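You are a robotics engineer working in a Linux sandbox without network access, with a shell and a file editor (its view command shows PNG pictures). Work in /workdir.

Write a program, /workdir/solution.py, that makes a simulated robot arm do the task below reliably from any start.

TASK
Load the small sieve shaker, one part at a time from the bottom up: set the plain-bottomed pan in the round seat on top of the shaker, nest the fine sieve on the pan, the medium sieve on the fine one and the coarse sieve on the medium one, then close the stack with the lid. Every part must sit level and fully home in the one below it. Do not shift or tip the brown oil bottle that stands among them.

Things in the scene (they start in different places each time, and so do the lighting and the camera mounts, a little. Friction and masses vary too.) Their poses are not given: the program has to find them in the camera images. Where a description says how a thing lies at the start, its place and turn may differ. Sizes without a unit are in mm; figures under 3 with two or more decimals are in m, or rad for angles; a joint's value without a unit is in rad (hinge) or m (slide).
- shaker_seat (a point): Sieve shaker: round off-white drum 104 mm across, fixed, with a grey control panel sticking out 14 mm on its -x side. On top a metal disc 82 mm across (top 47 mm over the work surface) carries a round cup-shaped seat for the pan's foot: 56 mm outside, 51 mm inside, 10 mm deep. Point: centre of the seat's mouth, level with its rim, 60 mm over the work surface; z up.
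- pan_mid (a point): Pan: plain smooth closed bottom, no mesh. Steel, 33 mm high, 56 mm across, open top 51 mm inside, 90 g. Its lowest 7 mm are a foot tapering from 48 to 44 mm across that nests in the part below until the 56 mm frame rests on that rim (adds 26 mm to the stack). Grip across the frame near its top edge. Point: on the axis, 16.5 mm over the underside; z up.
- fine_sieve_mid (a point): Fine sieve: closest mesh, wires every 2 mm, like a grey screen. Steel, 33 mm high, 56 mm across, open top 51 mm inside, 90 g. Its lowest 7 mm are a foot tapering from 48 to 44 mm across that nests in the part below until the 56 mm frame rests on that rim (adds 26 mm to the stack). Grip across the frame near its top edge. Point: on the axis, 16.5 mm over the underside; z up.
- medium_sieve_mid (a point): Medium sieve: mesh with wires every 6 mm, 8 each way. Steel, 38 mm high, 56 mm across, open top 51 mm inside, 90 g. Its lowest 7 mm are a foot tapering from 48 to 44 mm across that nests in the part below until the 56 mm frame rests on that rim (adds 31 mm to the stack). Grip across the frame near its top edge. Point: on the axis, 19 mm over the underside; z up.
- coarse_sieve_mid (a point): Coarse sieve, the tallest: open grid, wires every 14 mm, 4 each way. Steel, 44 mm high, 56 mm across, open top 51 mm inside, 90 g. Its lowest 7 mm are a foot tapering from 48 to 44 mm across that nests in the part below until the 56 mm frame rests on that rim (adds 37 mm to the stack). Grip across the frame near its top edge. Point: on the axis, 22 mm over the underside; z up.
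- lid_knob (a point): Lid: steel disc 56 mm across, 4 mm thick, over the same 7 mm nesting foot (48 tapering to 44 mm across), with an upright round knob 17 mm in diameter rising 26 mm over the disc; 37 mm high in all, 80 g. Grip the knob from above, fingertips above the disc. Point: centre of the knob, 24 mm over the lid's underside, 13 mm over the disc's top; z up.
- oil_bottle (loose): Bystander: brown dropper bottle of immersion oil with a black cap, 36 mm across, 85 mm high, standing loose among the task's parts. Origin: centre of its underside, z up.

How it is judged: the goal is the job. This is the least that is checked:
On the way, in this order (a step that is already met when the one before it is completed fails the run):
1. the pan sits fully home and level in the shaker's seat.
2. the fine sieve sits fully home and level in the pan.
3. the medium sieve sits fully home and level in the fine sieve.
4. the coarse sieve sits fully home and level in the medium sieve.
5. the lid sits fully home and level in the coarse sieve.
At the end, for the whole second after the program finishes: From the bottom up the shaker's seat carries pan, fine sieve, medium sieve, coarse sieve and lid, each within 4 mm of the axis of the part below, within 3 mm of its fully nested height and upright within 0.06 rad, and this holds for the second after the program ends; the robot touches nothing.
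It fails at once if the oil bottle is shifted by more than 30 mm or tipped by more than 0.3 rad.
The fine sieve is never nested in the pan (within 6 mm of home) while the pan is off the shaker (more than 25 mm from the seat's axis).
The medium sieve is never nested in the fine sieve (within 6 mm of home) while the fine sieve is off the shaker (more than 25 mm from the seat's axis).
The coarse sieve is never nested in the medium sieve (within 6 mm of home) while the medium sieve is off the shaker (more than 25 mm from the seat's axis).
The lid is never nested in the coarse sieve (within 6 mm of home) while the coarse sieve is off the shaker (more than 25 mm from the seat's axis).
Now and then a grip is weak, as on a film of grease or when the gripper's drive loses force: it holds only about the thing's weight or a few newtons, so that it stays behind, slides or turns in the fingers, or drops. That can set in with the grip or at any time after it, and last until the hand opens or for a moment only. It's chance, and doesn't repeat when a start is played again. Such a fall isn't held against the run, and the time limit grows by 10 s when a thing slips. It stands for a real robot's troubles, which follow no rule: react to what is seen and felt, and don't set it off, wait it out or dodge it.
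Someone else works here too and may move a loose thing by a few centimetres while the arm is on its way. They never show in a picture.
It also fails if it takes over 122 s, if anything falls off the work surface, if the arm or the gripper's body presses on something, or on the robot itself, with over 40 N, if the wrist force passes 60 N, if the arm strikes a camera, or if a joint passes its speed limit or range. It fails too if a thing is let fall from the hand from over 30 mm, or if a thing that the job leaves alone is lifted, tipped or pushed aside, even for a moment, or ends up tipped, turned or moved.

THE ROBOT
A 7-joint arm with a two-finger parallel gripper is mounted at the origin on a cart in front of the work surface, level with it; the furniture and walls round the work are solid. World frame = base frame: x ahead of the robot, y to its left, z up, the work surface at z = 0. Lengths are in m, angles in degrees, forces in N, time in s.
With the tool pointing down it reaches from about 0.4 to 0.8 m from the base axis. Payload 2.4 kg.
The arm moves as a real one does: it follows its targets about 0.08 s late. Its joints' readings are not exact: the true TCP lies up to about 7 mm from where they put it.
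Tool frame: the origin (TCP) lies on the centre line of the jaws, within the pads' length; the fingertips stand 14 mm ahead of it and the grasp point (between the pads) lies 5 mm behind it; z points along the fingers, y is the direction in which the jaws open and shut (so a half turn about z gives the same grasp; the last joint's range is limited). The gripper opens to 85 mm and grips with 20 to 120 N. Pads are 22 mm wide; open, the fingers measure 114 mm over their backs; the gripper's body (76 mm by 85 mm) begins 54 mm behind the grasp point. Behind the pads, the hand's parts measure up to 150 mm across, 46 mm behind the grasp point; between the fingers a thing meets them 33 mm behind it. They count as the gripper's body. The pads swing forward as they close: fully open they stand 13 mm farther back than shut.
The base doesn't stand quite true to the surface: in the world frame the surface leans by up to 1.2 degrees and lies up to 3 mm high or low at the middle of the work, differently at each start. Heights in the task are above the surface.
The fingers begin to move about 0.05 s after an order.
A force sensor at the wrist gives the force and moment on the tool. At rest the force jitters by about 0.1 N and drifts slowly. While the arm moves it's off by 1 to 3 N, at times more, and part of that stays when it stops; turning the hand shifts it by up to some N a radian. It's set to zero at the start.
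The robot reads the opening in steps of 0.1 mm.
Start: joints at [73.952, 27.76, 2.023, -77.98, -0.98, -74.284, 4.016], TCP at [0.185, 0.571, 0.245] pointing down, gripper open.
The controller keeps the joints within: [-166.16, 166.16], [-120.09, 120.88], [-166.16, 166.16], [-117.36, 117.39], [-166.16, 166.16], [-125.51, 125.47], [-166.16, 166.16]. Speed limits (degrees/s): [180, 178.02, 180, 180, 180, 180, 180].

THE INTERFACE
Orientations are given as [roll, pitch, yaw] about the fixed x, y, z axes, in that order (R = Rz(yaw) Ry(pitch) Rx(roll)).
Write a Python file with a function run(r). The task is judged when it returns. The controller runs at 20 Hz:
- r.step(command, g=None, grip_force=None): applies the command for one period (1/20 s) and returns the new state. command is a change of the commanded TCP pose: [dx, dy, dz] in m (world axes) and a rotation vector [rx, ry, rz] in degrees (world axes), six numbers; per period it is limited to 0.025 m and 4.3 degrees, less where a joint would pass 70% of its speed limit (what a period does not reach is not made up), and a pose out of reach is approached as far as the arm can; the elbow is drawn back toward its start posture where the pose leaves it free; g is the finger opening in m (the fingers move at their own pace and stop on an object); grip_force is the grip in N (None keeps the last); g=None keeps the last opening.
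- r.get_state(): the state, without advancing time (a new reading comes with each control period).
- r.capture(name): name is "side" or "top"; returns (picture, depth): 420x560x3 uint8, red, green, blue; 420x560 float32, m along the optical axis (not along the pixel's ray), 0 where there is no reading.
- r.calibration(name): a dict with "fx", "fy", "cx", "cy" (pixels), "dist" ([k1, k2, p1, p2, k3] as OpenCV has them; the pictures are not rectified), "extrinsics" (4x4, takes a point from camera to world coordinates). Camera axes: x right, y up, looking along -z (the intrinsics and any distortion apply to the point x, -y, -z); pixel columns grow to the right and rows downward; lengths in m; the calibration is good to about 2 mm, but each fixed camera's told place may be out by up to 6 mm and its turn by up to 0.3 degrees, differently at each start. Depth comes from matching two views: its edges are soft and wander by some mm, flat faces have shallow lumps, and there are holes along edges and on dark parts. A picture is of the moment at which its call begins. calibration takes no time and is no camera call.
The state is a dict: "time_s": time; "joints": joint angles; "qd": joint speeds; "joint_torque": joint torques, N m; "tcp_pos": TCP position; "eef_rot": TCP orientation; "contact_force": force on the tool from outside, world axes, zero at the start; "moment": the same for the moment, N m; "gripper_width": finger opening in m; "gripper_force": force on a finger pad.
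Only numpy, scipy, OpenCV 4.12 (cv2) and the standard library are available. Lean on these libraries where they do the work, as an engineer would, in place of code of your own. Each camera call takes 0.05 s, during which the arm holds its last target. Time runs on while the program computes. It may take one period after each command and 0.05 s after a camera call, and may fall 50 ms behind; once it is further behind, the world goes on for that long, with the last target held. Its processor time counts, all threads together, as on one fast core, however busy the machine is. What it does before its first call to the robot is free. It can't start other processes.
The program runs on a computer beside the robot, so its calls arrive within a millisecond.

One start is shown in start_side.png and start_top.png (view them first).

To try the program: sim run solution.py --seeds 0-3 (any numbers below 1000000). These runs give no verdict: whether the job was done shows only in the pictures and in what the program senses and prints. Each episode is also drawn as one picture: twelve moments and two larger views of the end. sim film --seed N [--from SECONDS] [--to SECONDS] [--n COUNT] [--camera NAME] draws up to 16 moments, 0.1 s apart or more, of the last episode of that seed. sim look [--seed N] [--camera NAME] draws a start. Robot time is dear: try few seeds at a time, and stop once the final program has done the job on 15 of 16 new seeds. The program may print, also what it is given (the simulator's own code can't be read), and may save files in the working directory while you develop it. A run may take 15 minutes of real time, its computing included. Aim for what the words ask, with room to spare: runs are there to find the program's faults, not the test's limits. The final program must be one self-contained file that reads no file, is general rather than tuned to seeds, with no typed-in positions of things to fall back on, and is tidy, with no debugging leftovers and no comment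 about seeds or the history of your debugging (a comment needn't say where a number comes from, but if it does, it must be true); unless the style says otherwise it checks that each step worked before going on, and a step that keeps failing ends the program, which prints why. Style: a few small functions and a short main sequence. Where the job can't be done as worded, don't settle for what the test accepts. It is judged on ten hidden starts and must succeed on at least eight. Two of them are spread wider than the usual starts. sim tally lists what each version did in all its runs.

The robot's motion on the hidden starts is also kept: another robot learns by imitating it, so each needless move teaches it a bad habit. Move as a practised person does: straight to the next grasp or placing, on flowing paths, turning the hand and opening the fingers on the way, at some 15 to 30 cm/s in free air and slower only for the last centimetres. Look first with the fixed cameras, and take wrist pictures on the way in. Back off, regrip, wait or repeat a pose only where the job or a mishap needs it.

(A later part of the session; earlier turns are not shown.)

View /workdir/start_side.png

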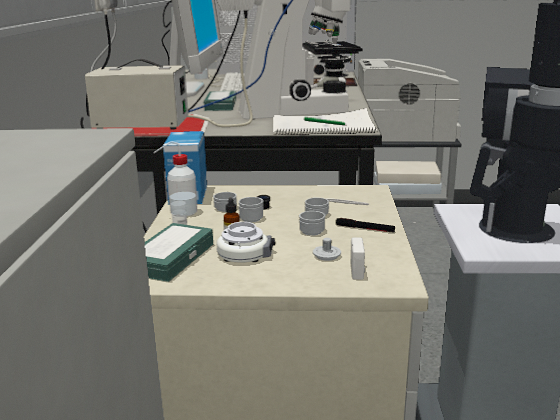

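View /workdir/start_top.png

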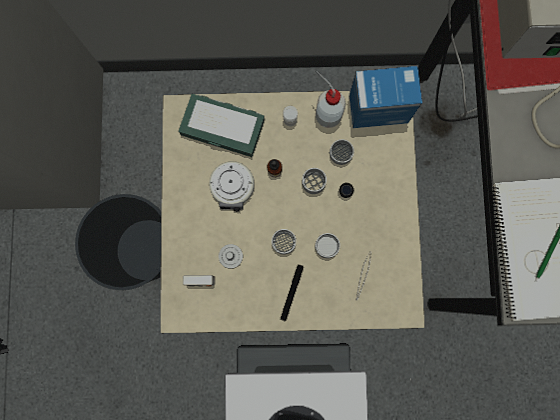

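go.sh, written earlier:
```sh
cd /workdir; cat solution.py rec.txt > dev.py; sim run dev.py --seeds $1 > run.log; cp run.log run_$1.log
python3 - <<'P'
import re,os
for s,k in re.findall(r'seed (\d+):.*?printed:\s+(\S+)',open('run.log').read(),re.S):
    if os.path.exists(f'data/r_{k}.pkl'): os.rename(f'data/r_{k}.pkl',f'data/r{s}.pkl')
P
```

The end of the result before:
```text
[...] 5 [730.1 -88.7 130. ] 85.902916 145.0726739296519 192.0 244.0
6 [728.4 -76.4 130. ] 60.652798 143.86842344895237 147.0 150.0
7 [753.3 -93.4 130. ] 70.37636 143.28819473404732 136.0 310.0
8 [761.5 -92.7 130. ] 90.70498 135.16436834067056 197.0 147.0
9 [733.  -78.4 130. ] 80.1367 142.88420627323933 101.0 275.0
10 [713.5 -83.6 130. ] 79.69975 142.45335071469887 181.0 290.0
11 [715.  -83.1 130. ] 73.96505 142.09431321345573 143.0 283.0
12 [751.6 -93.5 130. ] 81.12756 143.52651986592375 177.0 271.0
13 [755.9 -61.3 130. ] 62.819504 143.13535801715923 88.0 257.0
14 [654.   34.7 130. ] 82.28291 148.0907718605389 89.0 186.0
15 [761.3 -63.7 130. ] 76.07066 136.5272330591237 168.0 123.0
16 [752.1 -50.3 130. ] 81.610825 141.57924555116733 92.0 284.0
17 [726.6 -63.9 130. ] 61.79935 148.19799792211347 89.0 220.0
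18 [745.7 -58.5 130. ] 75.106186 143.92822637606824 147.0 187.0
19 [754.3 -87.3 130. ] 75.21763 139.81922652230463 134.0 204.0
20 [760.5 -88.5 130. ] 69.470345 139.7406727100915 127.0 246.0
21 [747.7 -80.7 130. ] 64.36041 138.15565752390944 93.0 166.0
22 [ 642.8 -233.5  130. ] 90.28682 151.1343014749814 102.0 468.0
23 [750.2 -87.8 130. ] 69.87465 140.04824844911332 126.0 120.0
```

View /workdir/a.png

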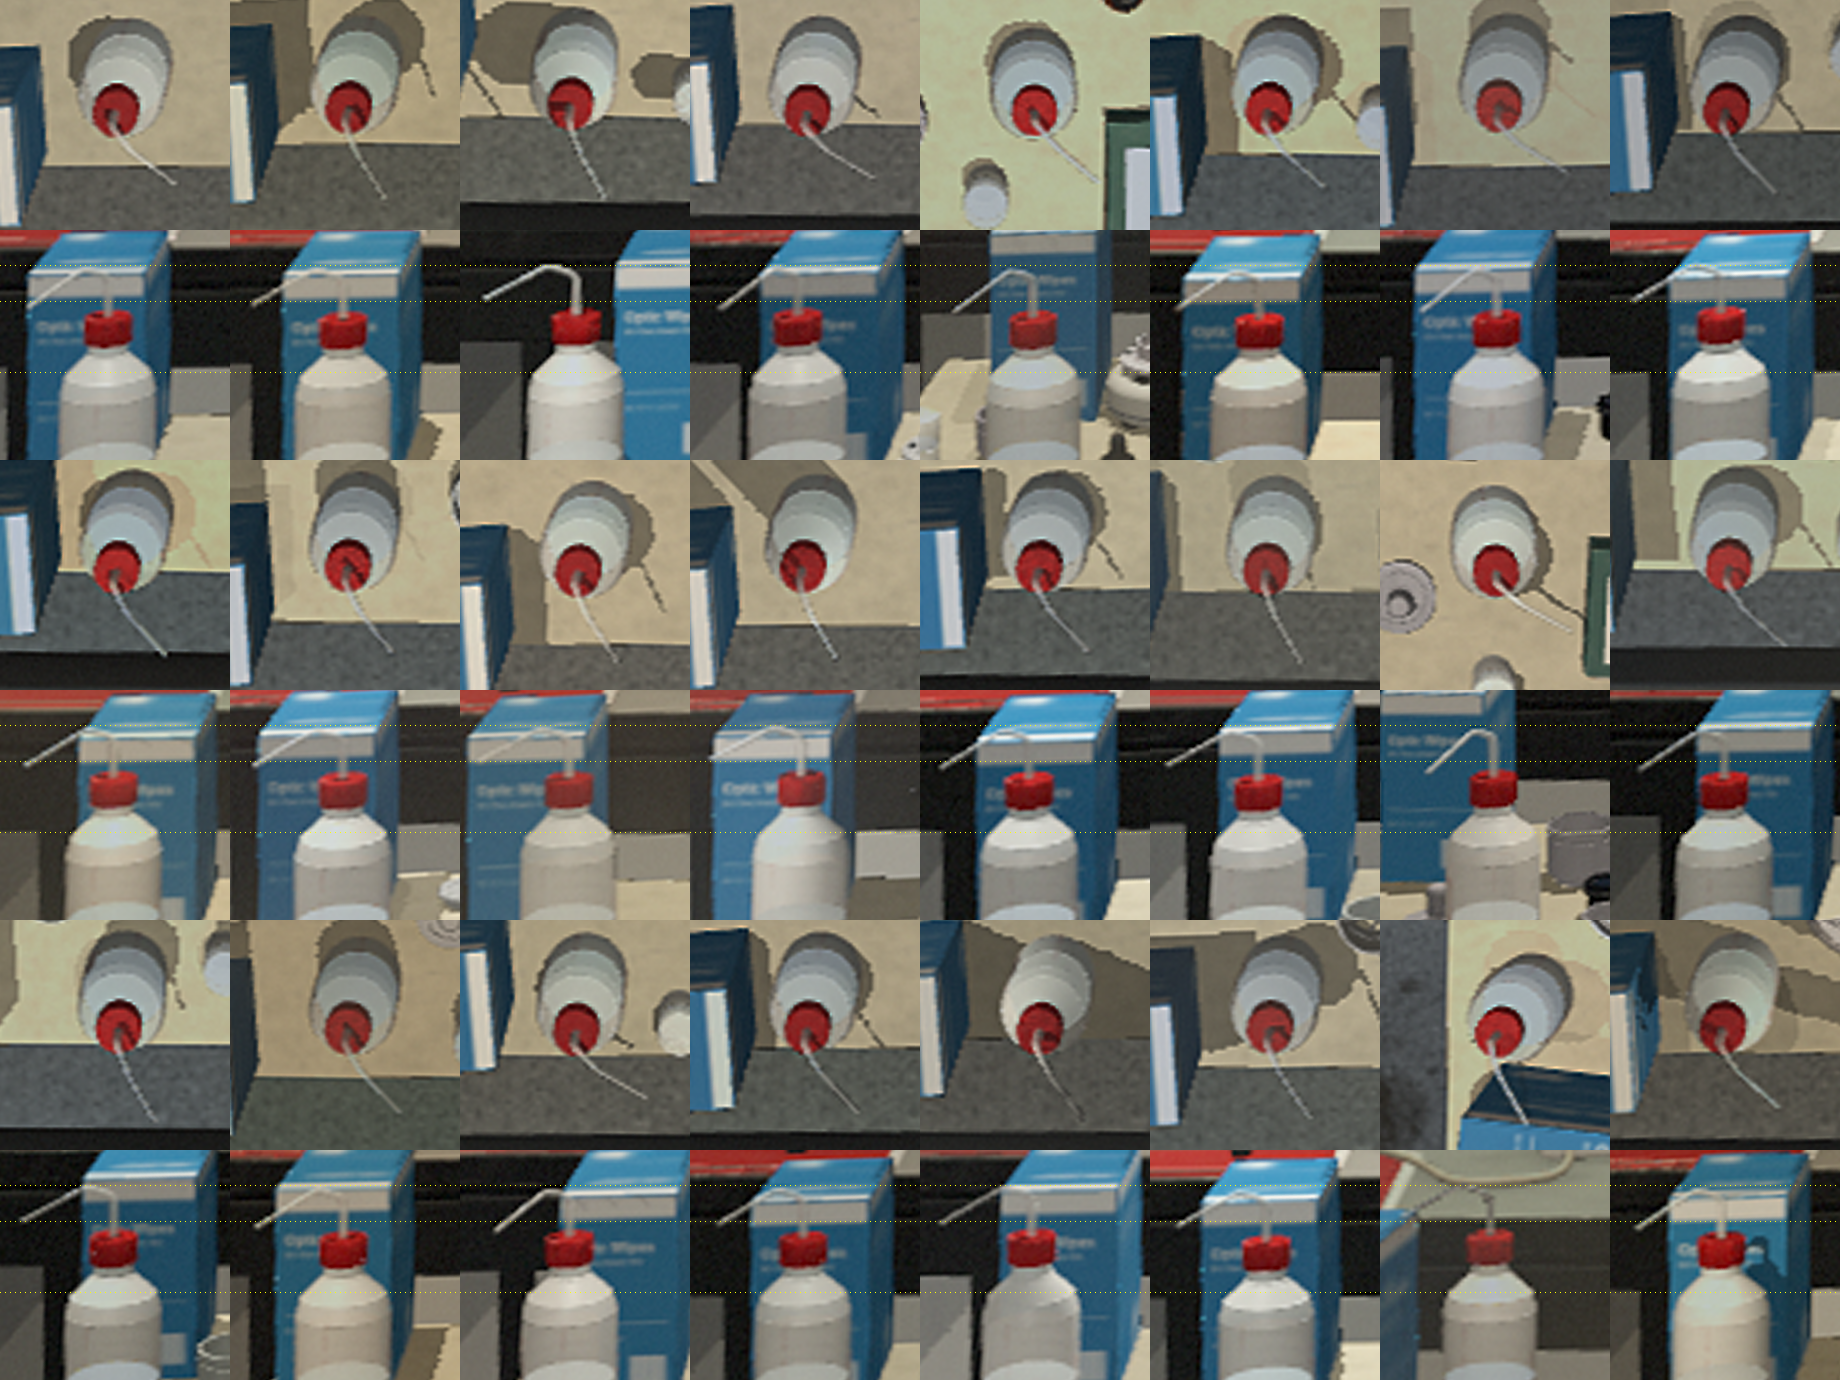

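```bash
cd /workdir; python3 - <<'E'
s=open('solution.py').read()
def rep(a,b):
    global s
    assert a in s,a
    s=s.replace(a,b)
def sub(a,b,new):
    global s
    i=s.index(a);j=s.index(b,i);s=s[:i]+new+s[j:]
rep("class Scene:",'''def find_spout(top, middle):
    """Points along the top of the red-capped wash bottle's spout, which is too thin to show in depth."""
    corner, step = middle + [-.32, -.32, .14], .002
    view = np.exp(top.plan_view(corner, step, 320))
    _, redness, _, cap = cv2.minMaxLoc(cv2.GaussianBlur(view[..., 0] - view[..., 1], (0, 0), 4))
    if redness < 40:
        return np.zeros((0, 3))
    thin = cv2.morphologyEx(view[..., 2], cv2.MORPH_TOPHAT, np.ones((5, 5), np.uint8))
    rays = cv2.warpPolar(thin, (30, 72), cap, 30, cv2.INTER_LINEAR | cv2.WARP_FILL_OUTLIERS)
    tip = Rotation.from_euler("z", 5 * rays[:, 10:].sum(1).argmax(), degrees=True).apply(.07 * X)
    return corner + [cap[1] * step, cap[0] * step, .04] + np.linspace(0, tip, 12)


class Scene:''')
rep("        # The parts tie","        self.spout = find_spout(self.top, self.middle)\n        # The parts tie")
rep("return np.vstack([points] + [self.top.arc(top, RADIUS) for top in tops + [self.mouth + .01 * Z]])","rims = [self.top.arc(top, RADIUS) for top in tops + [self.mouth + .01 * Z]]\n        return np.vstack([points, self.spout, *rims])")
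rep("self.where[name] + trim * X","self.where[name] + trim * [1, 0, .5]")
rep("that leaves fingers, knuckles and body room at tcp.","that leaves fingers, knuckles and body room at tcp: (yaw, room).")
sub("            return min(norm(np.max","    def route",'''            return min(norm(np.maximum([abs(x) - thick, abs(y) - wide, low - z], 0), axis=0).min(initial=.027)
                       for thick, wide, low in cores) - .01
        best = max(range(-90, 91, 10), key=lambda yaw: room(yaw) - 5e-5 * abs(yaw - wish))
        return best, room(best)

''')
sub("    def effect(","    def effect(",'''    def catch_up(self):
        """At rest: drop what the arm could not reach of its commands, as the controller has."""
        if norm((self.state["tcp_pos"] - self.sent[0]) * LEVEL) > .004:
            self.restart()

''')
sub("    if norm((arm.tcp() - goal) * LEVEL) > .004","    arm.held = name","    arm.catch_up()\n")
rep("    arm.arrive(9)\n    arm.restart()","    arm.arrive(10)\n    arm.catch_up()")
sub("def approach","def pick",'''def approach(arm, scene, name):
    """Bring the open hand over a part, looking on the way whether it has been moved."""
    def plan(wish):
        goal = scene.where[name] + GRIP[name]
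        yaw, room = scene.free_yaw(name, goal, OPENING[name], wish)
        arm.opening = OPENING[name] - np.clip(2 * (.01 - room), 0, .014)
        return goal, yaw

    def time_to_look():  # on the way in, that is when the wrist has come over the surface
        return arm.tcp()[1] < .22 if coming_in else norm((arm.tcp() - goal) * LEVEL) < .18

    coming_in = not arm.error.any()
    goal, yaw = plan(0 if coming_in else arm.path[-1][3])
    travel(arm, scene, name, goal + .07 * Z, yaw, until=time_to_look)
    scene.refresh(arm.tcp())
    sight_wrist(arm, scene.top)
    goal, yaw = plan(yaw)
    travel(arm, scene, name, goal + .07 * Z, yaw)
    arm.move([goal + .045 * Z], .15)
    scene.side.shoot()
    sight_wrist(arm, scene.side)
    if scene.where[name][2] < FOOT and scene.follow(name):
        goal, new_yaw = plan(yaw)
        if abs(new_yaw - yaw) < 35:
            arm.move([goal + .045 * Z], SLOW, new_yaw)
        else:  # a wide turn is made above the neighbours
            travel(arm, scene, name, goal + .07 * Z, new_yaw)


''')
rep('which still shows it under the hand."""','which shows it under the hand. True if it has moved."""')
rep("""+ shift
        elif here > max(there - .02, .11):
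            self.where[name] = self.where[name] + trim * [1, 0, .5]
""","""+ shift
            return True
        if here > max(there - .02, .11):
            self.where[name] = self.where[name] + trim * [1, 0, .5]
        return False
""")
sub("def carry","def recover",'''def carry(arm, scene, name):
    """Take the held part to just over the stack."""
    goal = scene.mouth - FOOT * Z + GRIP[name]
    travel(arm, scene, name, goal, scene.free_yaw(name, goal, WIDTH[name] + .02)[0])
    arm.move([goal + .018 * Z], SLOW)


def nesting_point(arm, scene, name):
    """The TCP position that will nest the part, as the side camera sees it hang in the fingers."""
    goal = scene.mouth - FOOT * Z + GRIP[name]
    scene.side.shoot()
    sight_wrist(arm, scene.side)
    curves = scene.side.outline(SHAPE[name], arm.tcp() - GRIP[name])
    (trim, here), (shift, there) = (scene.side.match(curves, (X, Z), reach) for reach in (.002, .018))
    print("held", trim * 1000, round(here, 2), shift * 1000, round(there, 2)) #DBG
    if there > max(here, .11) + .05:
        return goal - shift
    return goal - trim * X if here > .15 and name != "lid" else goal


def nest(arm, scene, name):
    """Feel the held part home and let go. On the rim, the moment tells which way the mouth lies."""
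    goal = aim = nesting_point(arm, scene, name)
    start = FOOT + .004
    for _ in range(4):
        arm.move([aim + start * Z], SLOW)
        arm.arrive(5)
        load, push, slid = lower(arm, aim)
        goal, aim = goal - slid * Z, aim - slid * Z
        miss = goal - arm.tcp() - np.clip(push * .001, -.001, .001)
        print("  rest", (-miss * 1000).round(1), load.round(2), push.round(1), round(slid * 1000, 1)) #DBG
        arm.nudge(.0012 * Z)
        if -miss[2] < FOOT / 2:
            arm.learn(miss, np.array([Y, Z]), .0003)
            scene.mouth = scene.mouth - miss * X + (HEIGHT[name] - FOOT) * Z
            del scene.where[name]
            arm.fingers(WIDTH[name] + .02)
            return
        arm.move([arm.tcp() + .012 * Z], SLOW)
        arm.arrive(5)
        seen = nesting_point(arm, scene, name)
        if seen[2] > goal[2] + .004:  # it has slid down in the fingers
            goal, aim, start = seen, seen, FOOT + .004
        else:
            contact = np.cross(Z, load[3:]) - (SENSOR + GRIP[name][2]) * load[:3] * LEVEL
            aim, start = aim - .0035 * contact / norm(contact), FOOT - miss[2]
    lower(arm, aim)
    raise Mishap("it keeps landing on the rim")


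''')
rep("scene.where[name]) < .055","scene.where[name]) < .07")
rep("if score < .09:",'if score < (.09 if name == "lid" else .14):')
open('solution.py','w').write(s)
t=open('inj.txt').read().replace('{"pan": True, "fine sieve": b < .003 and base[2] < self.scene.mouth[2] + .02}.get(n, a > .04 and a > .7 * b)','n in ("fine sieve", "lid") and b < .003 and base[2] < self.scene.mouth[2] + .02')
t+='''
_nest = nest
def nest(arm, scene, name):
    if name == "pan": scene.mouth = scene.mouth + [.003, -.005, 0]
    return _nest(arm, scene, name)
'''
open('inj2.txt','w').write(t)
E
python3 - <<'E'
from p7 import *
o=[]
for sd in range(48):
    p=Scene(R(pickle.load(open(f'data/s{sd}.pkl','rb')))).spout;d=p[-1]-p[0];o.append((round(p[0,0],2).item(),round(np.degrees(np.arctan2(d[1],d[0])))))
print(o)
E
bash go.sh 20-23 inj2.txt;  grep -v "sight side" run.log | cut -c1-210
```

```text
[(0.73, 60), (0.73, 80), (0.76, 90), (0.75, 50), (0.66, 55), (0.73, 65), (0.72, 60), (0.75, 80), (0.76, 175), (0.73, 70), (0.71, 80), (0.71, 75), (0.75, 155), (0.75, 80), (0.65, 55), (0.76, 180), (0.75, 75), (0.72, 65), (0.74, 65), (0.75, 75), (0.76, 80), (0.75, 70), (0.64, 80), (0.75, 65), (0.73, 80), (0.71, 65), (0.74, 80), (0.77, 80), (0.71, 75), (0.73, 75), (0.73, 70), (0.76, 75), (0.75, 75), (0.74, 70), (0.75, 70), (0.72, 55), (0.75, 75), (0.72, 60), (0.62, 65), (0.76, 70), (0.73, 70), (0.7, 65), (0.75, 60), (0.77, 85), (0.75, 75), (0.77, 80), (0.75, 15), (0.75, 80)]
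seed 20: stopped at 6.36 s: the program stopped with an error, or used up its computing time (6.36 s, 0.06 s of it while the program computed)
  peaks (forces smoothed over 0.04 s; joint_speed as a share of its limit): {'wrist_N': 11.13, 'joint_speed': 0.22}; upsets: ['pan was moved 26 mm at 2.0 s']
  printed:
    Traceback (most recent call last):
      File "/workdir/dev.py", line 630, in run
        try: _run(W()); W().capture('side')
             ~~~~^^^^^
      File "/workdir/dev.py", line 591, in run
        load_part(arm, scene, name)
        ~~~~~~~~~^^^^^^^^^^^^^^^^^^
      File "/workdir/dev.py", line 577, in load_part
        return nest(arm, scene, name, carry(arm, scene, name))
    TypeError: nest() takes 3 positional arguments but 4 were given
    0.341821
    2.21 moved pan [-0.0212  0.0156  0.    ] 0.48540255
    2.21 sight top [472. 214. 160.] [ 0.4 -8.4  0. ] 0.57
    3.06 follow [-0.   0.  -0.4] 0.3 [0.  0.4 0. ] 0.3 0.01
    4.46 grip pan 0.054599999999999996 10 [0.4 0.3 1. ]
seed 21: stopped at 6.11 s: the program stopped with an error, or used up its computing time (6.11 s, 0.06 s of it while the program computed)
  peaks (forces smoothed over 0.04 s; joint_speed as a share of its limit): {'wrist_N': 10.46, 'joint_speed': 0.18}
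  printed:
    Traceback (most recent call last):
      File "/workdir/dev.py", line 630, in run
        try: _run(W()); W().capture('side')
             ~~~~^^^^^
      File "/workdir/dev.py", line 591, in run
        load_part(arm, scene, name)
        ~~~~~~~~~^^^^^^^^^^^^^^^^^^
      File "/workdir/dev.py", line 577, in load_part
        return nest(arm, scene, name, carry(arm, scene, name))
    TypeError: nest() takes 3 positional arguments but 4 were given
    0.375766
    1.86 sight top [398. 289. 133.] [6.8 2.4 0. ] 0.31
    2.31 follow [0.8 0.  1.6] 0.31 [ 0. -3.  0.] 0.32 0.3
    3.66 grip pan 0.054495999999999996 0 [ 0.3 -0.   0. ]
seed 22: stopped at 8.52 s: the program stopped with an error, or used up its computing time (8.52 s, 0.07 s of it while the program computed)
  peaks (forces smoothed over 0.04 s; joint_speed as a share of its limit): {'wrist_N': 9.1, 'joint_speed': 0.18}
  printed:
    Traceback (most recent call last):
      File "/workdir/dev.py", line 630, in run
        try: _run(W()); W().capture('side')
             ~~~~^^^^^
      File "/workdir/dev.py", line 591, in run
        load_part(arm, scene, name)
        ~~~~~~~~~^^^^^^^^^^^^^^^^^^
      File "/workdir/dev.py", line 577, in load_part
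        return nest(arm, scene, name, carry(arm, scene, name))
    TypeError: nest() takes 3 positional arguments but 4 were given
    0.365567
    1.97 sight top [372. 215. 229.] [ 0.4 -5.2  0. ] 0.68
    4.47 follow [-0.   0.   0.8] 0.36 [ 0.4 -2.6  0. ] 0.36 0.33
    5.92 grip pan 0.054599999999999996 0 [0.3 0.2 0. ]
seed 23: stopped at 5.75 s: the program stopped with an error, or used up its computing time (5.75 s, 0.05 s of it while the program computed)
  peaks (forces smoothed over 0.04 s; joint_speed as a share of its limit): {'wrist_N': 11.46, 'joint_speed': 0.26}; upsets: ['pan was moved 27 mm at 1.7 s']
  printed:
    Traceback (most recent call last):
      File "/workdir/dev.py", line 630, in run
        try: _run(W()); W().capture('side')
             ~~~~^^^^^
      File "/workdir/dev.py", line 591, in run
        load_part(arm, scene, name)
        ~~~~~~~~~^^^^^^^^^^^^^^^^^^
      File "/workdir/dev.py", line 577, in load_part
        return nest(arm, scene, name, carry(arm, scene, name))
    TypeError: nest() takes 3 positional arguments but 4 were given
    0.325400
    2.00 moved pan [0.0216 0.0168 0.    ] 0.48424938
    2.00 sight top [394. 219. 162.] [ 3.6 -6.4  0. ] 0.66
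    2.95 follow [-1.2  0.  -0. ] 0.31 [-1.2  0.   0. ] 0.31 0.03
    4.35 grip pan 0.054495999999999996 0 [0.3 0.2 0.2]
seed 20 drawn, picture: /workdir/pics/film_76_20.png
seed 21 drawn, picture: /workdir/pics/film_76_21.png
seed 22 drawn, picture: /workdir/pics/film_76_22.png
seed 23 drawn, picture: /workdir/pics/film_76_23.png
4 run
```

```bash
cd /workdir; python3 - <<'E'
s=open('solution.py').read()
def rep(a,b):
    global s
    assert a in s,a
    s=s.replace(a,b)
rep("            return nest(arm, scene, name, carry(arm, scene, name))","            carry(arm, scene, name)\n            nest(arm, scene, name)\n            return")
rep("5 * rays[:, 10:].sum(1).argmax(), degrees=True).apply(.07 * X)","-5 * np.percentile(rays[:, 10:], 25, axis=1).argmax(), degrees=True).apply(.07 * Y)")
rep("cv2.warpPolar(thin, (30","cv2.warpPolar(cv2.blur(thin, (3, 3)), (30")
rep("""        arm.opening = OPENING[name] - np.clip(2 * (.01 - room), 0, .014)
        return goal, yaw""","""        return goal, yaw, OPENING[name] - np.clip(2 * (.01 - room), 0, .014)""")
rep("goal, yaw = plan(0 if","goal, yaw, _ = plan(0 if")
rep("""    goal, yaw = plan(yaw)
    travel(arm, scene, name, goal + .07 * Z, yaw)
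""","""    goal, yaw, opening = plan(yaw)
    travel(arm, scene, name, goal + .07 * Z, yaw)
    arm.opening = opening
""")
rep("goal, new_yaw = plan(yaw)","goal, new_yaw, arm.opening = plan(yaw)")
rep('if score > (.2 if camera.name == "side" else .3):','if score > (.2 if camera.name == "side" else .25):')
open('solution.py','w').write(s)
E
python3 - <<'E'
from p7 import *
o=[]
for sd in range(48):
    p=Scene(R(pickle.load(open(f'data/s{sd}.pkl','rb')))).spout;d=p[-1]-p[0];o.append(round(np.degrees(np.arctan2(d[1],d[0]))))
print(o)
E
bash go.sh 21-22 inj2.txt;  grep -v "sight side" run.log | cut -c1-210
```

```text
[25, 15, 50, 75, 35, 20, 30, 25, -70, 20, 15, 10, 20, 15, 45, -90, 15, 25, 35, 20, 20, 20, 10, 20, 15, 25, 15, -95, 25, 35, 30, 20, 20, 30, 25, 30, 20, 20, 25, -80, 40, 20, 40, 90, 25, -90, 75, 20]
seed 21: ran (50.9 s, 0.1 s of it while the program computed)
  peaks (forces smoothed over 0.04 s; joint_speed as a share of its limit): {'wrist_N': 20.82, 'joint_speed': 0.4}
  printed:
    0.375766
    1.85 sight top [398. 289. 133.] [6.8 2.4 0. ] 0.3
    2.30 follow [0.4 0.  1.6] 0.32 [ 0.4 -3.4  0. ] 0.32 0.31
    3.65 grip pan 0.054495999999999996 0 [0.3 0.  0. ]
    6.15 held [-2.4  0.  -0.4] 0.33 [-2.4  0.  -0.4] 0.33
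    6.90   rest [ 1.  -0.2  7.5] [-2.3   2.61 19.44  0.2   0.38 -0.02] [0. 0. 0.] 0
    7.40 held [-2.4  0.  -2. ] 0.23 [-2.4  0.  -2. ] 0.23
    8.25   rest [-0.2  3.3  7.8] [-1.53  1.46 13.43  0.04  0.21 -0.  ] [0. 0. 0.] 0.1
    8.75 held [-2.   0.  -0.4] 0.23 [-2.   0.  -0.4] 0.23
    9.95   rest [-2.4  6.9  1.3] [-2.53  0.91  6.77  0.31  0.46  0.02] [-0.4  0.   0. ] 0.1
    11.45 follow [-0.4  0.   0.8] 0.24 [-0.4 -2.2  0. ] 0.24 0.21
    12.85 grip fine sieve 0.054391999999999996 0 [ 0.4 -0.1  0.3]
    14.00 held [-0.8  0.  -1.6] 0.35 [-0.8  0.  -1.6] 0.35
    14.10 INJECT fine sieve [ 0.5986 -0.1626  0.1044]
    14.60   rest [ 0.5 -0.5  9. ] [ 0.74  0.64 17.85  0.23  0.16 -0.01] [0. 0. 0.] 0
    15.10 held [ 0.4  0.  -3.6] 0.08 [ -0.4   0.  -12.8] 0.2
    16.45   rest [ 0.1  0.  -3.5] [-1.    0.75  7.79  0.2   0.17 -0.  ] [0. 0. 0.] 0
    18.80 follow [-2.   0.   0.4] 0.31 [-1.8 -0.8  0. ] 0.31 0.31
    20.20 grip medium sieve 0.054495999999999996 -50 [0.3 0.1 0.2]
    22.30 held [ 2.   0.  -3.6] 0.26 [ 2.  0. -4.] 0.27
    23.25   rest [0.2 0.2 1.9] [-0.88  0.92  8.46  0.34  0.12  0.01] [0. 0. 0.] 0.0
    25.45 follow [-2.4  0.  -2.8] 0.28 [-3.8  7.2  0. ] 0.28 0.26
    26.85 grip coarse sieve 0.054391999999999996 -40 [ 0.3 -0.   0.2]
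    28.55 held [ 2.8  0.  -2.8] 0.26 [ 2.8  0.  -2.8] 0.26
    29.65   rest [0.2 0.2 0.4] [-0.84  0.68  8.14  0.31  0.13  0.02] [0. 0. 0.] 0.2
    31.45 follow [-1.2  0.  -0.8] 0.15 [-1.6  1.6  0. ] 0.15 0.15
    32.90 grip lid 0.015392 -20 [ 0.1 -0.   0.1]
    34.40 held [ 0.4  0.  -3.2] 0.12 [3.6 0.  2.8] 0.13
    34.50 INJECT lid [ 0.6002 -0.1618  0.1995]
    35.00   rest [0.6 0.3 8.7] [ 0.16  1.3  12.64  0.22 -0.02  0.  ] [0. 0. 0.] 0.0
    35.50 held [ 2.8  0.  -0. ] 0.09 [ 2.4  0.  -3.6] 0.1
    36.05   rest [ 1.7  3.5 15.4] [-1.1   0.06  6.6   0.18  0.08  0.03] [-0.1  0.   0. ] 0.9
    36.55 held [ 2.4  0.  -2.8] 0.09 [ 0.4  0.  10. ] 0.11
    37.70   rest [-0.9 -0.3  9.7] [-0.55  0.74  9.49  0.09  0.08  0.01] [0. 0. 0.] 0.1
    38.20 held [ 2.   0.  -3.6] 0.08 [ 2.  0. -4.] 0.09
    39.05   rest [-2.2  3.7  9.9] [ 0.09  0.46 10.51  0.05 -0.01 -0.01] [0. 0. 0.] 0.3
    39.55 held [3.2 0.  2.8] 0.08 [3.6 0.  9.6] 0.11
    40.30 lid: it keeps landing on the rim
    42.70 on stack? [-0.  0. -8.] 0.098478
    45.65 grip lid 0.015288 0 [ 0.1 -0.1  0. ]
    46.35 held [2.4 0.  3.6] 0.13 [2.4 0.  3.6] 0.13
    46.95   rest [ 0.3 -0.5  8.5] [-0.23 -0.28  6.37 -0.25  0.03 -0.03] [0. 0. 0.] 0.2
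    47.45 held [1.6 0.  0.8] 0.13 [1.6 0.  0.8] 0.13
    48.65   rest [-0.1  3.6  2.1] [-0.38  0.27  8.36  0.12  0.08 -0.  ] [0. 0. 0.] 0
    49.50 The shaker is loaded.
seed 22: ran (52.3 s)
  peaks (forces smoothed over 0.04 s; joint_speed as a share of its limit): {'wrist_N': 21.98, 'joint_speed': 0.24}
  printed:
    0.365567
    1.90 sight top [372. 216. 214.] [ 0.8 -4.8  0. ] 0.68
    4.15 follow [-0.   0.   0.8] 0.35 [ 0.4 -2.6  0. ] 0.35 0.33
    5.60 grip pan 0.054599999999999996 0 [ 0.3  0.2 -0.1]
    8.10 held [1.2 0.  1.6] 0.29 [1.2 0.  1.6] 0.29
    8.85   rest [ 0.7 -0.1  6.2] [-2.17  1.27 20.71 -0.15  0.36 -0.02] [0. 0. 0.] 0
    9.35 held [0.8 0.  1.2] 0.22 [0.8 0.  1.2] 0.22
    10.70   rest [-2.6  5.1 -0.9] [-2.36  1.   11.77 -0.09  0.5   0.01] [-1.   0.6  0. ] 0
    11.10 sight top [502. 208.  76.] [0.  5.2 0. ] 0.65
    12.25 follow [-0.8  0.  -0. ] 0.33 [-0.8  0.8  0. ] 0.33 0.31
    13.65 grip fine sieve 0.054495999999999996 10 [0.5 0.3 0.6]
    14.85 held [-0.4  0.  -2.8] 0.31 [-0.4  0.  -2.8] 0.31
    15.00 INJECT fine sieve [0.5038 0.2096 0.1036]
    15.50   rest [0.6 0.5 8. ] [-0.93  0.09 18.64 -0.02  0.33 -0.01] [0. 0. 0.] 0
    16.00 held [-0.8  0.  -3.6] 0.1 [-1.2  0.  -9.6] 0.19
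    17.20   rest [ 0.4  0.1 -1.4] [-1.22 -0.03  7.94  0.01  0.21 -0.  ] [0. 0. 0.] 0.1
    19.50 follow [0.8 0.  1.6] 0.34 [ 0.8 -4.2  0. ] 0.34 0.31
    20.90 grip medium sieve 0.054495999999999996 0 [0.5 0.2 0.6]
    22.95 held [ 0.4  0.  -2.4] 0.27 [ 0.4  0.  -2.4] 0.27
    23.95   rest [0.2 0.7 1.7] [-1.37  0.24 11.2   0.    0.33 -0.  ] [0. 0. 0.] 0
    26.70 follow [-0.  0. -0.] 0.31 [ 0.4 -0.4  0. ] 0.31 0.27
    28.10 grip coarse sieve 0.054495999999999996 -50 [0.6 0.2 0.4]
    30.35 held [ 3.6  0.  -2.4] 0.24 [ 5.2  0.  -2.4] 0.29
    31.50   rest [ 0.4  0.4 -0.1] [-0.98  0.26 10.71  0.08  0.15 -0.01] [0. 0. 0.] 0
    32.35 sight top [493. 193. 220.] [-1.2  4.4  0. ] 0.64
    33.40 follow [1.2 0.  1.6] 0.21 [ 1.2 -3.4  0. ] 0.22 0.19
    34.85 grip lid 0.015496 0 [0.3 0.3 0.4]
    36.45 held [ 1.2  0.  -2. ] 0.24 [ 1.2  0.  -2. ] 0.24
    36.55 INJECT lid [0.5026 0.2077 0.1988]
    37.05   rest [0.7 0.3 9.1] [ 0.26  0.18 14.3  -0.05  0.09  0.01] [0. 0. 0.] 0.0
    37.55 held [-0.4  0.  -2.4] 0.06 [ -0.    0.  -10.4] 0.11
    38.15   rest [ 4.5  2.6 15.6] [-0.88 -0.3   6.78  0.05  0.02  0.  ] [-0.1  0.   0. ] 0.8
    38.65 held [ 3.6  0.  -2. ] 0.06 [ -0.4   0.  -10.4] 0.13
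    39.80   rest [ 0.5  0.1 10.3] [-0.81  0.24  8.15  0.02  0.11 -0.01] [0. 0. 0.] 0.3
    40.30 held [ 1.6  0.  -2. ] 0.06 [ -0.4   0.  -10.4] 0.12
    41.15   rest [-2.5  2.3 10.7] [-0.91 -0.09  8.03  0.02  0.09  0.02] [0. 0. 0.] 0.5
    41.65 held [ 2.4  0.  -2.4] 0.06 [ -0.4   0.  -10.4] 0.11
    42.45 lid: it keeps landing on the rim
    44.50 on stack? [-1.6  0.   4.8] 0.12879585
    44.55 sight top [331. 258. 161.] [0.8 4.8 0. ] 0.6
    47.10 grip lid 0.015392 0 [0.5 0.2 0.4]
    47.80 held [ 1.6  0.  -2.8] 0.23 [ 1.6  0.  -2.8] 0.23
    48.40   rest [0.5 0.3 8.9] [-0.26 -0.48  5.62 -0.23 -0.03 -0.01] [0. 0. 0.] 0.2
    48.90 held [ 1.6  0.  -3.6] 0.15 [ 1.6  0.  -3.6] 0.15
    50.10   rest [-1.5  3.6  2.6] [-0.24  0.2   9.43  0.02  0.08 -0.  ] [0. 0. 0.] 0.2
    50.95 The shaker is loaded.
seed 21 drawn, picture: /workdir/pics/film_78_21.png
seed 22 drawn, picture: /workdir/pics/film_78_22.png
2 run
```

```bash
cd /workdir; sed -i 's/\[-.32, -.32, .14\]/[-.4, -.4, .14]/; s/step, 320))/step, 400))/' solution.py; cp solution.py dbg_solution.py; sed -i '/#DBG/d' solution.py; python3 - <<'E'
from p7 import *
o=[]
for sd in range(48):
    p=Scene(R(pickle.load(open(f'data/s{sd}.pkl','rb')))).spout;d=p[-1]-p[0];o.append(round(np.degrees(np.arctan2(d[1],d[0]))))
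print(o)
E
wc -l solution.py; sed -n '/^# -* the job/,$p' solution.py; sim run solution.py --seeds 100-107 | tee f1.log
```

```text
[25, 15, 10, 75, 35, 20, 30, 25, -70, 20, 15, 10, 20, 15, 45, -90, 15, 25, 35, 20, 20, 20, 10, 20, 15, 25, 15, 15, 25, 35, 30, 20, 20, 30, 25, 30, 20, 20, 25, -80, 40, 20, 40, 10, 25, 15, 75, 20]
589 solution.py
# ---------------------------------------------------------------- the job

def sight_wrist(arm, camera):
    """Learn the arm's error from where the black wrist shows in the camera's last picture."""
    tcp = arm.tcp()
    if camera.name == "side":
        band = camera.arc(tcp + COLLAR[1][1] * Z, .0225, .5)[::-1]
        curves, axes = camera.outline([COLLAR, NECK], tcp, dark_inside) + [(band, dark_inside)], (X, Z)
    elif tcp[1] > .12:  # elsewhere the forearm covers the collar
        curves, axes = [(camera.arc(tcp + COLLAR[0][1] * Z, COLLAR[0][0], .5), dark_inside)], (X, Y)
    else:
        return
    miss, score = camera.match(curves, axes, .022)
    if score > (.2 if camera.name == "side" else .25):
        arm.learn(miss, null_space([tcp + COLLAR[0][1] * Z - camera.pos]).T, .001)


def travel(arm, scene, name, end, yaw, until=lambda: False):
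    """Rise and go over the obstacles to a point above end, turning the hand on the way."""
    hang = GRIP[name][2] if arm.held else FINGERTIPS
    arm.move(scene.route(name, arm.corrected(arm.path[-1][:3]), end, hang), FAST, yaw, until)


def approach(arm, scene, name):
    """Bring the open hand over a part, looking on the way whether it has been moved."""
    def plan(wish):
        goal = scene.where[name] + GRIP[name]
        yaw, room = scene.free_yaw(name, goal, OPENING[name], wish)
        return goal, yaw, OPENING[name] - np.clip(2 * (.01 - room), 0, .014)

    def time_to_look():  # on the way in, that is when the wrist has come over the surface
        return arm.tcp()[1] < .22 if coming_in else norm((arm.tcp() - goal) * LEVEL) < .18

    coming_in = not arm.error.any()
    goal, yaw, _ = plan(0 if coming_in else arm.path[-1][3])
    travel(arm, scene, name, goal + .07 * Z, yaw, until=time_to_look)
    scene.refresh(arm.tcp())
    sight_wrist(arm, scene.top)
    goal, yaw, opening = plan(yaw)
    travel(arm, scene, name, goal + .07 * Z, yaw)
    arm.opening = opening
    arm.move([goal + .045 * Z], .15)
    scene.side.shoot()
    sight_wrist(arm, scene.side)
    if scene.where[name][2] < FOOT and scene.follow(name):
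        goal, new_yaw, arm.opening = plan(yaw)
        if abs(new_yaw - yaw) < 35:
            arm.move([goal + .045 * Z], SLOW, new_yaw)
        else:  # a wide turn is made above the neighbours
            travel(arm, scene, name, goal + .07 * Z, new_yaw)


def pick(arm, scene, name):
    goal = scene.where[name] + GRIP[name]
    arm.move([goal + .015 * Z], SLOW)
    arm.arrive(2)
    limit = np.mean(arm.loads, axis=0)[2] + TOUCH
    arm.move([goal], CREEP, until=lambda: arm.loads[-1][2] > limit)
    if arm.loads[-1][2] > limit:
        arm.nudge(.012 * Z)
        raise Mishap("a finger landed on something")
    arm.arrive(2)
    width = arm.fingers(0)
    if abs(width - WIDTH[name]) > .005:
        raise Mishap(f"the fingers closed to {width * 1000:.0f} mm")
    arm.catch_up()
    arm.held = name


def lower(arm, goal):
    """Let the held part down, giving way sideways, until it rests.

    Returns the load on it, the last sideways push, and how far it slid up in a weak grip.
    """
    zero, push, last_free = np.mean(arm.loads, axis=0), np.zeros(3), arm.tcp()[2]
    for _ in range(60):
        load, z = arm.loads[-1] - zero, arm.tcp()[2]
        if load[2] - norm(load[:2]) < 1.1:
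            last_free = z
        if load[2] > TOUCH or last_free - z > .003:
            return load, push, max(last_free - z - .0005, 0)
        if z < goal[2] - .006:
            break
        push = (load[:3] - np.clip(load[:3], -.6, .6)) * LEVEL
        arm.nudge(np.clip(push * .0002, -.0005, .0005) - (.0009 if z > goal[2] + .004 else .0006) * Z)
    raise Mishap("it did not come to rest at its nested height")


def carry(arm, scene, name):
    """Take the held part to just over the stack."""
    goal = scene.mouth - FOOT * Z + GRIP[name]
    travel(arm, scene, name, goal, scene.free_yaw(name, goal, WIDTH[name] + .02)[0])
    arm.move([goal + .018 * Z], SLOW)


def nesting_point(arm, scene, name):
    """The TCP position that will nest the part, as the side camera sees it hang in the fingers."""
    goal = scene.mouth - FOOT * Z + GRIP[name]
    scene.side.shoot()
    sight_wrist(arm, scene.side)
    curves = scene.side.outline(SHAPE[name], arm.tcp() - GRIP[name])
    (trim, here), (shift, there) = (scene.side.match(curves, (X, Z), reach) for reach in (.002, .018))
    if there > max(here, .11) + .05:
        return goal - shift
    return goal - trim * X if here > .15 and name != "lid" else goal


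def nest(arm, scene, name):
    """Feel the held part home and let go. On the rim, the moment tells which way the mouth lies."""
    goal = aim = nesting_point(arm, scene, name)
    start = FOOT + .004
    for _ in range(4):
        arm.move([aim + start * Z], SLOW)
        arm.arrive(5)
        load, push, slid = lower(arm, aim)
        goal, aim = goal - slid * Z, aim - slid * Z
        miss = goal - arm.tcp() - np.clip(push * .001, -.001, .001)
        arm.nudge(.0012 * Z)
        if -miss[2] < FOOT / 2:
            arm.learn(miss, np.array([Y, Z]), .0003)
            scene.mouth = scene.mouth - miss * X + (HEIGHT[name] - FOOT) * Z
            del scene.where[name]
            arm.fingers(WIDTH[name] + .02)
            return
        arm.move([arm.tcp() + .012 * Z], SLOW)
        arm.arrive(5)
        seen = nesting_point(arm, scene, name)
        if seen[2] > goal[2] + .004:  # it has slid down in the fingers
            goal, aim, start = seen, seen, FOOT + .004
        else:
            contact = np.cross(Z, load[3:]) - (SENSOR + GRIP[name][2]) * load[:3] * LEVEL
            aim, start = aim - .0035 * contact / norm(contact), FOOT - miss[2]
    lower(arm, aim)
    raise Mishap("it keeps landing on the rim")


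def recover(arm, scene, name):
    """After a mishap, let go and find the part again, on the work surface or loose on the stack."""
    stayed_behind = arm.held and norm(arm.tcp() - GRIP[name] - scene.where[name]) < .07
    arm.fingers(OPENING[name])
    if stayed_behind:
        return
    aside = Rotation.from_euler("z", np.copysign(38, arm.tcp()[1]), degrees=True).apply([.42, 0, .16])
    arm.move([arm.tcp() + .04 * Z], FAST)
    travel(arm, scene, name, aside, 0)
    arm.arrive(10)
    arm.catch_up()
    if name not in scene.refresh(arm.tcp(), lost=name):
        home = scene.mouth - FOOT * Z
        scene.side.shoot()
        shift, score = scene.side.match(scene.side.outline(SHAPE[name], home), (X, Z), .01)
        if score < (.09 if name == "lid" else .14):
            raise Mishap(f"the {name} stands neither on the work surface nor on the stack")
        scene.where[name] = scene.centre(name, home + RIM[name] * Z, home[2] + .002)[0]


def load_part(arm, scene, name):
    for tries_left in (3, 2, 1, 0):
        try:
            approach(arm, scene, name)
            pick(arm, scene, name)
            carry(arm, scene, name)
            nest(arm, scene, name)
            return
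        except Mishap as trouble:
            print(f"{name}: {trouble}")
        if tries_left:
            recover(arm, scene, name)
    raise Mishap(f"the {name} could not be stacked in four tries")


def run(r):
    try:
        scene = Scene(r)
        arm = Arm(r, scene)
        for name in HEIGHT:
            load_part(arm, scene, name)
        arm.move([arm.tcp() + .05 * Z], FAST)
        arm.arrive(6)
        print("The shaker is loaded.")
    except Mishap as trouble:
        print(f"Stopped: {trouble}")
seed 100: ran (34.26 s, 0.06 s of it while the program computed)
  peaks (forces smoothed over 0.04 s; joint_speed as a share of its limit): {'wrist_N': 17.24, 'joint_speed': 0.24}
  printed:
    The shaker is loaded.
seed 101: ran (36.02 s, 0.07 s of it while the program computed)
  peaks (forces smoothed over 0.04 s; joint_speed as a share of its limit): {'wrist_N': 14.54, 'joint_speed': 0.3}
  printed:
    The shaker is loaded.
seed 102: ran (35.62 s, 0.07 s of it while the program computed)
  peaks (forces smoothed over 0.04 s; joint_speed as a share of its limit): {'wrist_N': 15.93, 'joint_speed': 0.29}; upsets: ['pan was moved 26 mm at 2.3 s']
  printed:
    The shaker is loaded.
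seed 103: ran (39.25 s, 0.05 s of it while the program computed)
  peaks (forces smoothed over 0.04 s; joint_speed as a share of its limit): {'wrist_N': 12.18, 'joint_speed': 0.42}; upsets: ['pan was moved 18 mm at 2.6 s']
  printed:
    medium sieve: it slipped from the fingers
    The shaker is loaded.
seed 104: ran (46.23 s, 0.07 s of it while the program computed)
  peaks (forces smoothed over 0.04 s; joint_speed as a share of its limit): {'wrist_N': 13.84, 'joint_speed': 0.25}
  printed:
    pan: it keeps landing on the rim
    The shaker is loaded.
seed 105: ran (34.46 s, 0.06 s of it while the program computed)
  peaks (forces smoothed over 0.04 s; joint_speed as a share of its limit): {'wrist_N': 14.43, 'joint_speed': 0.33}; upsets: ['pan was moved 29 mm at 1.6 s']
  printed:
    The shaker is loaded.
seed 106: ran (56.06 s, 0.06 s of it while the program computed)
  peaks (forces smoothed over 0.04 s; joint_speed as a share of its limit): {'wrist_N': 15.49, 'joint_speed': 0.53}
  printed:
    fine sieve: it keeps landing on the rim
    fine sieve: it keeps landing on the rim
    The shaker is loaded.
seed 107: ran (40.18 s, 0.07 s of it while the program computed)
  peaks (forces smoothed over 0.04 s; joint_speed as a share of its limit): {'wrist_N': 12.5, 'joint_speed': 0.25}
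  printed:
    medium sieve: it slipped from the fingers
    lid: it slipped from the fingers
    The shaker is loaded.
seed 100 drawn, picture: /workdir/pics/film_86_100.png
seed 101 drawn, picture: /workdir/pics/film_86_101.png
seed 102 drawn, picture: /workdir/pics/film_86_102.png
seed 103 drawn, picture: /workdir/pics/film_86_103.png
seed 104 drawn, picture: /workdir/pics/film_86_104.png
seed 105 drawn, picture: /workdir/pics/film_86_105.png
seed 106 drawn, picture: /workdir/pics/film_86_106.png
seed 107 drawn, picture: /workdir/pics/film_86_107.png
8 run
```

```bash
cd /workdir; sed -i 's/cat solution.py/cat dbg_solution.py/' go.sh; bash go.sh 104,106; cut -c1-200 run.log
```

View /workdir/pics/film_86_106.png

```text
seed 104: ran (33.47 s, 0.07 s of it while the program computed)
  peaks (forces smoothed over 0.04 s; joint_speed as a share of its limit): {'wrist_N': 13.0, 'joint_speed': 0.25}
  printed:
    0.339868
    2.02 sight top [377. 214. 182.] [-3.6 -3.2  0. ] 0.57
    4.08 sight side [ 600. -200.   96.] [-4.8  0.   5.2] 0.54
    4.08 follow [-2.   0.   2.4] 0.26 [-0.8 -7.8  0. ] 0.26 0.26
    5.53 grip pan 0.054599999999999996 0 [ 0.1 -0.2 -0.7]
    7.03 sight side [622.  -6. 117.] [-0.4  0.  -1.2] 0.53
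    7.03 held [2.8 0.  1.6] 0.3 [2.8 0.  1.6] 0.3
    8.18   rest [ 0.2 -0.1 -0.4] [-1.35  0.49 10.7   0.22  0.35  0.  ] [0. 0. 0.] 0
    10.03 sight side [501. 168.  99.] [-1.6  0.  -0.8] 0.34
    10.03 follow [-0.4  0.  -0.4] 0.35 [-0.4  0.8  0. ] 0.35 0.31
    11.43 grip fine sieve 0.054495999999999996 60 [0.4 0.  0.3]
    12.93 sight side [617.   1. 136.] [-0.4  0.  -0.4] 0.52
    12.93 held [ 0.4  0.  -0.4] 0.28 [ 0.4  0.  -0.4] 0.28
    13.93   rest [ 0.1 -0.1  1.1] [-0.33  0.26  5.84  0.18  0.11  0.01] [0. 0. 0.] 0.1
    15.57 sight side [477. -93. 106.] [-2.4  0.   0. ] 0.58
    15.57 follow [-2.4  0.   1.2] 0.35 [-1.6 -3.4  0. ] 0.35 0.32
    16.98 grip medium sieve 0.054495999999999996 0 [ 0.3 -0.1  0.2]
    18.32 sight side [614. -12. 166.] [ 0.4  0.  -0.4] 0.5
    18.32 held [2.8 0.  0.8] 0.41 [2.8 0.  0.8] 0.41
    19.38   rest [0.1 0.1 0.7] [-1.6   0.88  7.7   0.19  0.25  0.01] [0. 0. 0.] 0
    21.23 sight side [430. 111. 112.] [-1.2  0.   0.8] 0.33
    21.23 follow [-0.8  0.   0.4] 0.36 [-0.8 -0.8  0. ] 0.36 0.32
    22.62 grip coarse sieve 0.054599999999999996 0 [ 0.2 -0.1  0.1]
    24.23 sight side [614.  -3. 203.] [1.2 0.  0. ] 0.48
    24.23 held [-0.   0.   0.8] 0.33 [-0.   0.   0.8] 0.33
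    25.27   rest [ 0.2 -0.   0.7] [-1.34  0.19  7.55  0.2   0.21  0.01] [0. 0. 0.] 0
    27.18 sight side [596. 188. 104.] [0.8 0.  0.4] 0.39
    27.18 follow [ 0.8  0.  -0. ] 0.23 [0.8 0.  0. ] 0.23 0.23
    28.62 grip lid 0.015496 0 [ 0.2 -0.1  0. ]
    30.23 sight side [620.   2. 238.] [ 1.2  0.  -0.4] 0.45
    30.23 held [-0.8  0.   0.8] 0.2 [-0.8  0.   0.8] 0.2
    31.27   rest [ 0.2 -0.1  1. ] [-0.84 -0.04  7.76  0.14  0.21  0.  ] [0. 0. 0.] 0.2
    32.12 The shaker is loaded.
seed 106: ran (34.93 s, 0.08 s of it while the program computed)
  peaks (forces smoothed over 0.04 s; joint_speed as a share of its limit): {'wrist_N': 10.04, 'joint_speed': 0.47}
  printed:
    0.301353
    2.08 sight top [411. 213. 219.] [ 0.4 -8.   0. ] 0.63
    4.53 sight side [ 641. -154.   97.] [-6.   0.   9.6] 0.5
    4.53 follow [-0.   0.   2.8] 0.22 [ 1.2 -7.6  0. ] 0.22 0.25
    5.98 grip pan 0.054599999999999996 -10 [0.3 0.1 0.1]
    7.98 sight side [602.  63. 117.] [-1.2  0.  -1.2] 0.42
    7.98 held [-0.   0.   1.6] 0.19 [-0.   0.   1.6] 0.19
    9.03   rest [-0.1 -0.   0.8] [-2.54  0.23  8.48  0.01  0.46 -0.  ] [-0.  0.  0.] 0
    10.68 sight side [635. 227.  97.] [-0.4  0.  -0.4] 0.31
    10.68 follow [-0.4  0.  -0.4] 0.3 [-0.4  1.2  0. ] 0.3 0.33
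    12.08 grip fine sieve 0.054599999999999996 0 [0.5 0.3 0.5]
    13.38 sight side [604.  69. 136.] [-0.8  0.  -0.4] 0.55
    13.38 held [-2.   0.   0.8] 0.21 [-2.   0.   0.8] 0.21
    14.38   rest [0.2 0.3 1.6] [-1.71  0.39 11.85  0.21  0.34  0.01] [0. 0. 0.] 0
    16.23 sight side [607. -47. 103.] [0.  0.  0.8] 0.51
    16.23 follow [-1.6  0.   2. ] 0.06 [-40.6 -52.4   0. ] 0.1 0.08
    17.63 grip medium sieve 0.054495999999999996 50 [-0.1  0.2  0.2]
    19.08 sight side [603.  57. 168.] [-0.8  0.   0.4] 0.46
    19.08 held [0.4 0.  2.8] 0.33 [0.4 0.  2.8] 0.33
    20.28   rest [ 0.4  0.2 -0.4] [-1.43  0.62  8.83  0.02  0.34  0.02] [0. 0. 0.] 0.3
    22.03 sight side [550. 240. 112.] [-2.   0.   0.4] 0.24
    22.03 follow [-1.2  0.   0.4] 0.34 [-1.2 -0.8  0. ] 0.34 0.36
    23.43 grip coarse sieve 0.054495999999999996 -50 [0.4 0.2 0.2]
    24.93 sight side [599.  69. 204.] [-0.8  0.   0.4] 0.47
    24.93 held [0.8 0.  0.8] 0.36 [0.8 0.  0.8] 0.36
    25.93   rest [0.1 0.6 2.1] [-1.5   0.6   9.11  0.31  0.25  0.02] [-0.2  0.2  0. ] 0.4
    28.18 sight side [ 539. -237.  104.] [-1.6  0.   0.4] 0.6
    28.18 follow [0.4 0.  3.6] 0.13 [  0.4 -10.2   0. ] 0.13 0.14
    29.63 grip lid 0.0156 0 [0.3 0.1 0.2]
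    31.58 sight side [601.  53. 238.] [-0.4  0.   0.8] 0.46
    31.58 held [-0.4  0.   2.4] 0.22 [-0.4  0.   2.4] 0.22
    32.73   rest [ 0.4  0.2 -0.1] [-0.72  0.24  8.21  0.12  0.17 -0.  ] [0. 0. 0.] 0
    33.58 The shaker is loaded.
seed 104 drawn, picture: /workdir/pics/film_88_104.png
seed 106 drawn, picture: /workdir/pics/film_88_106.png
2 run
```

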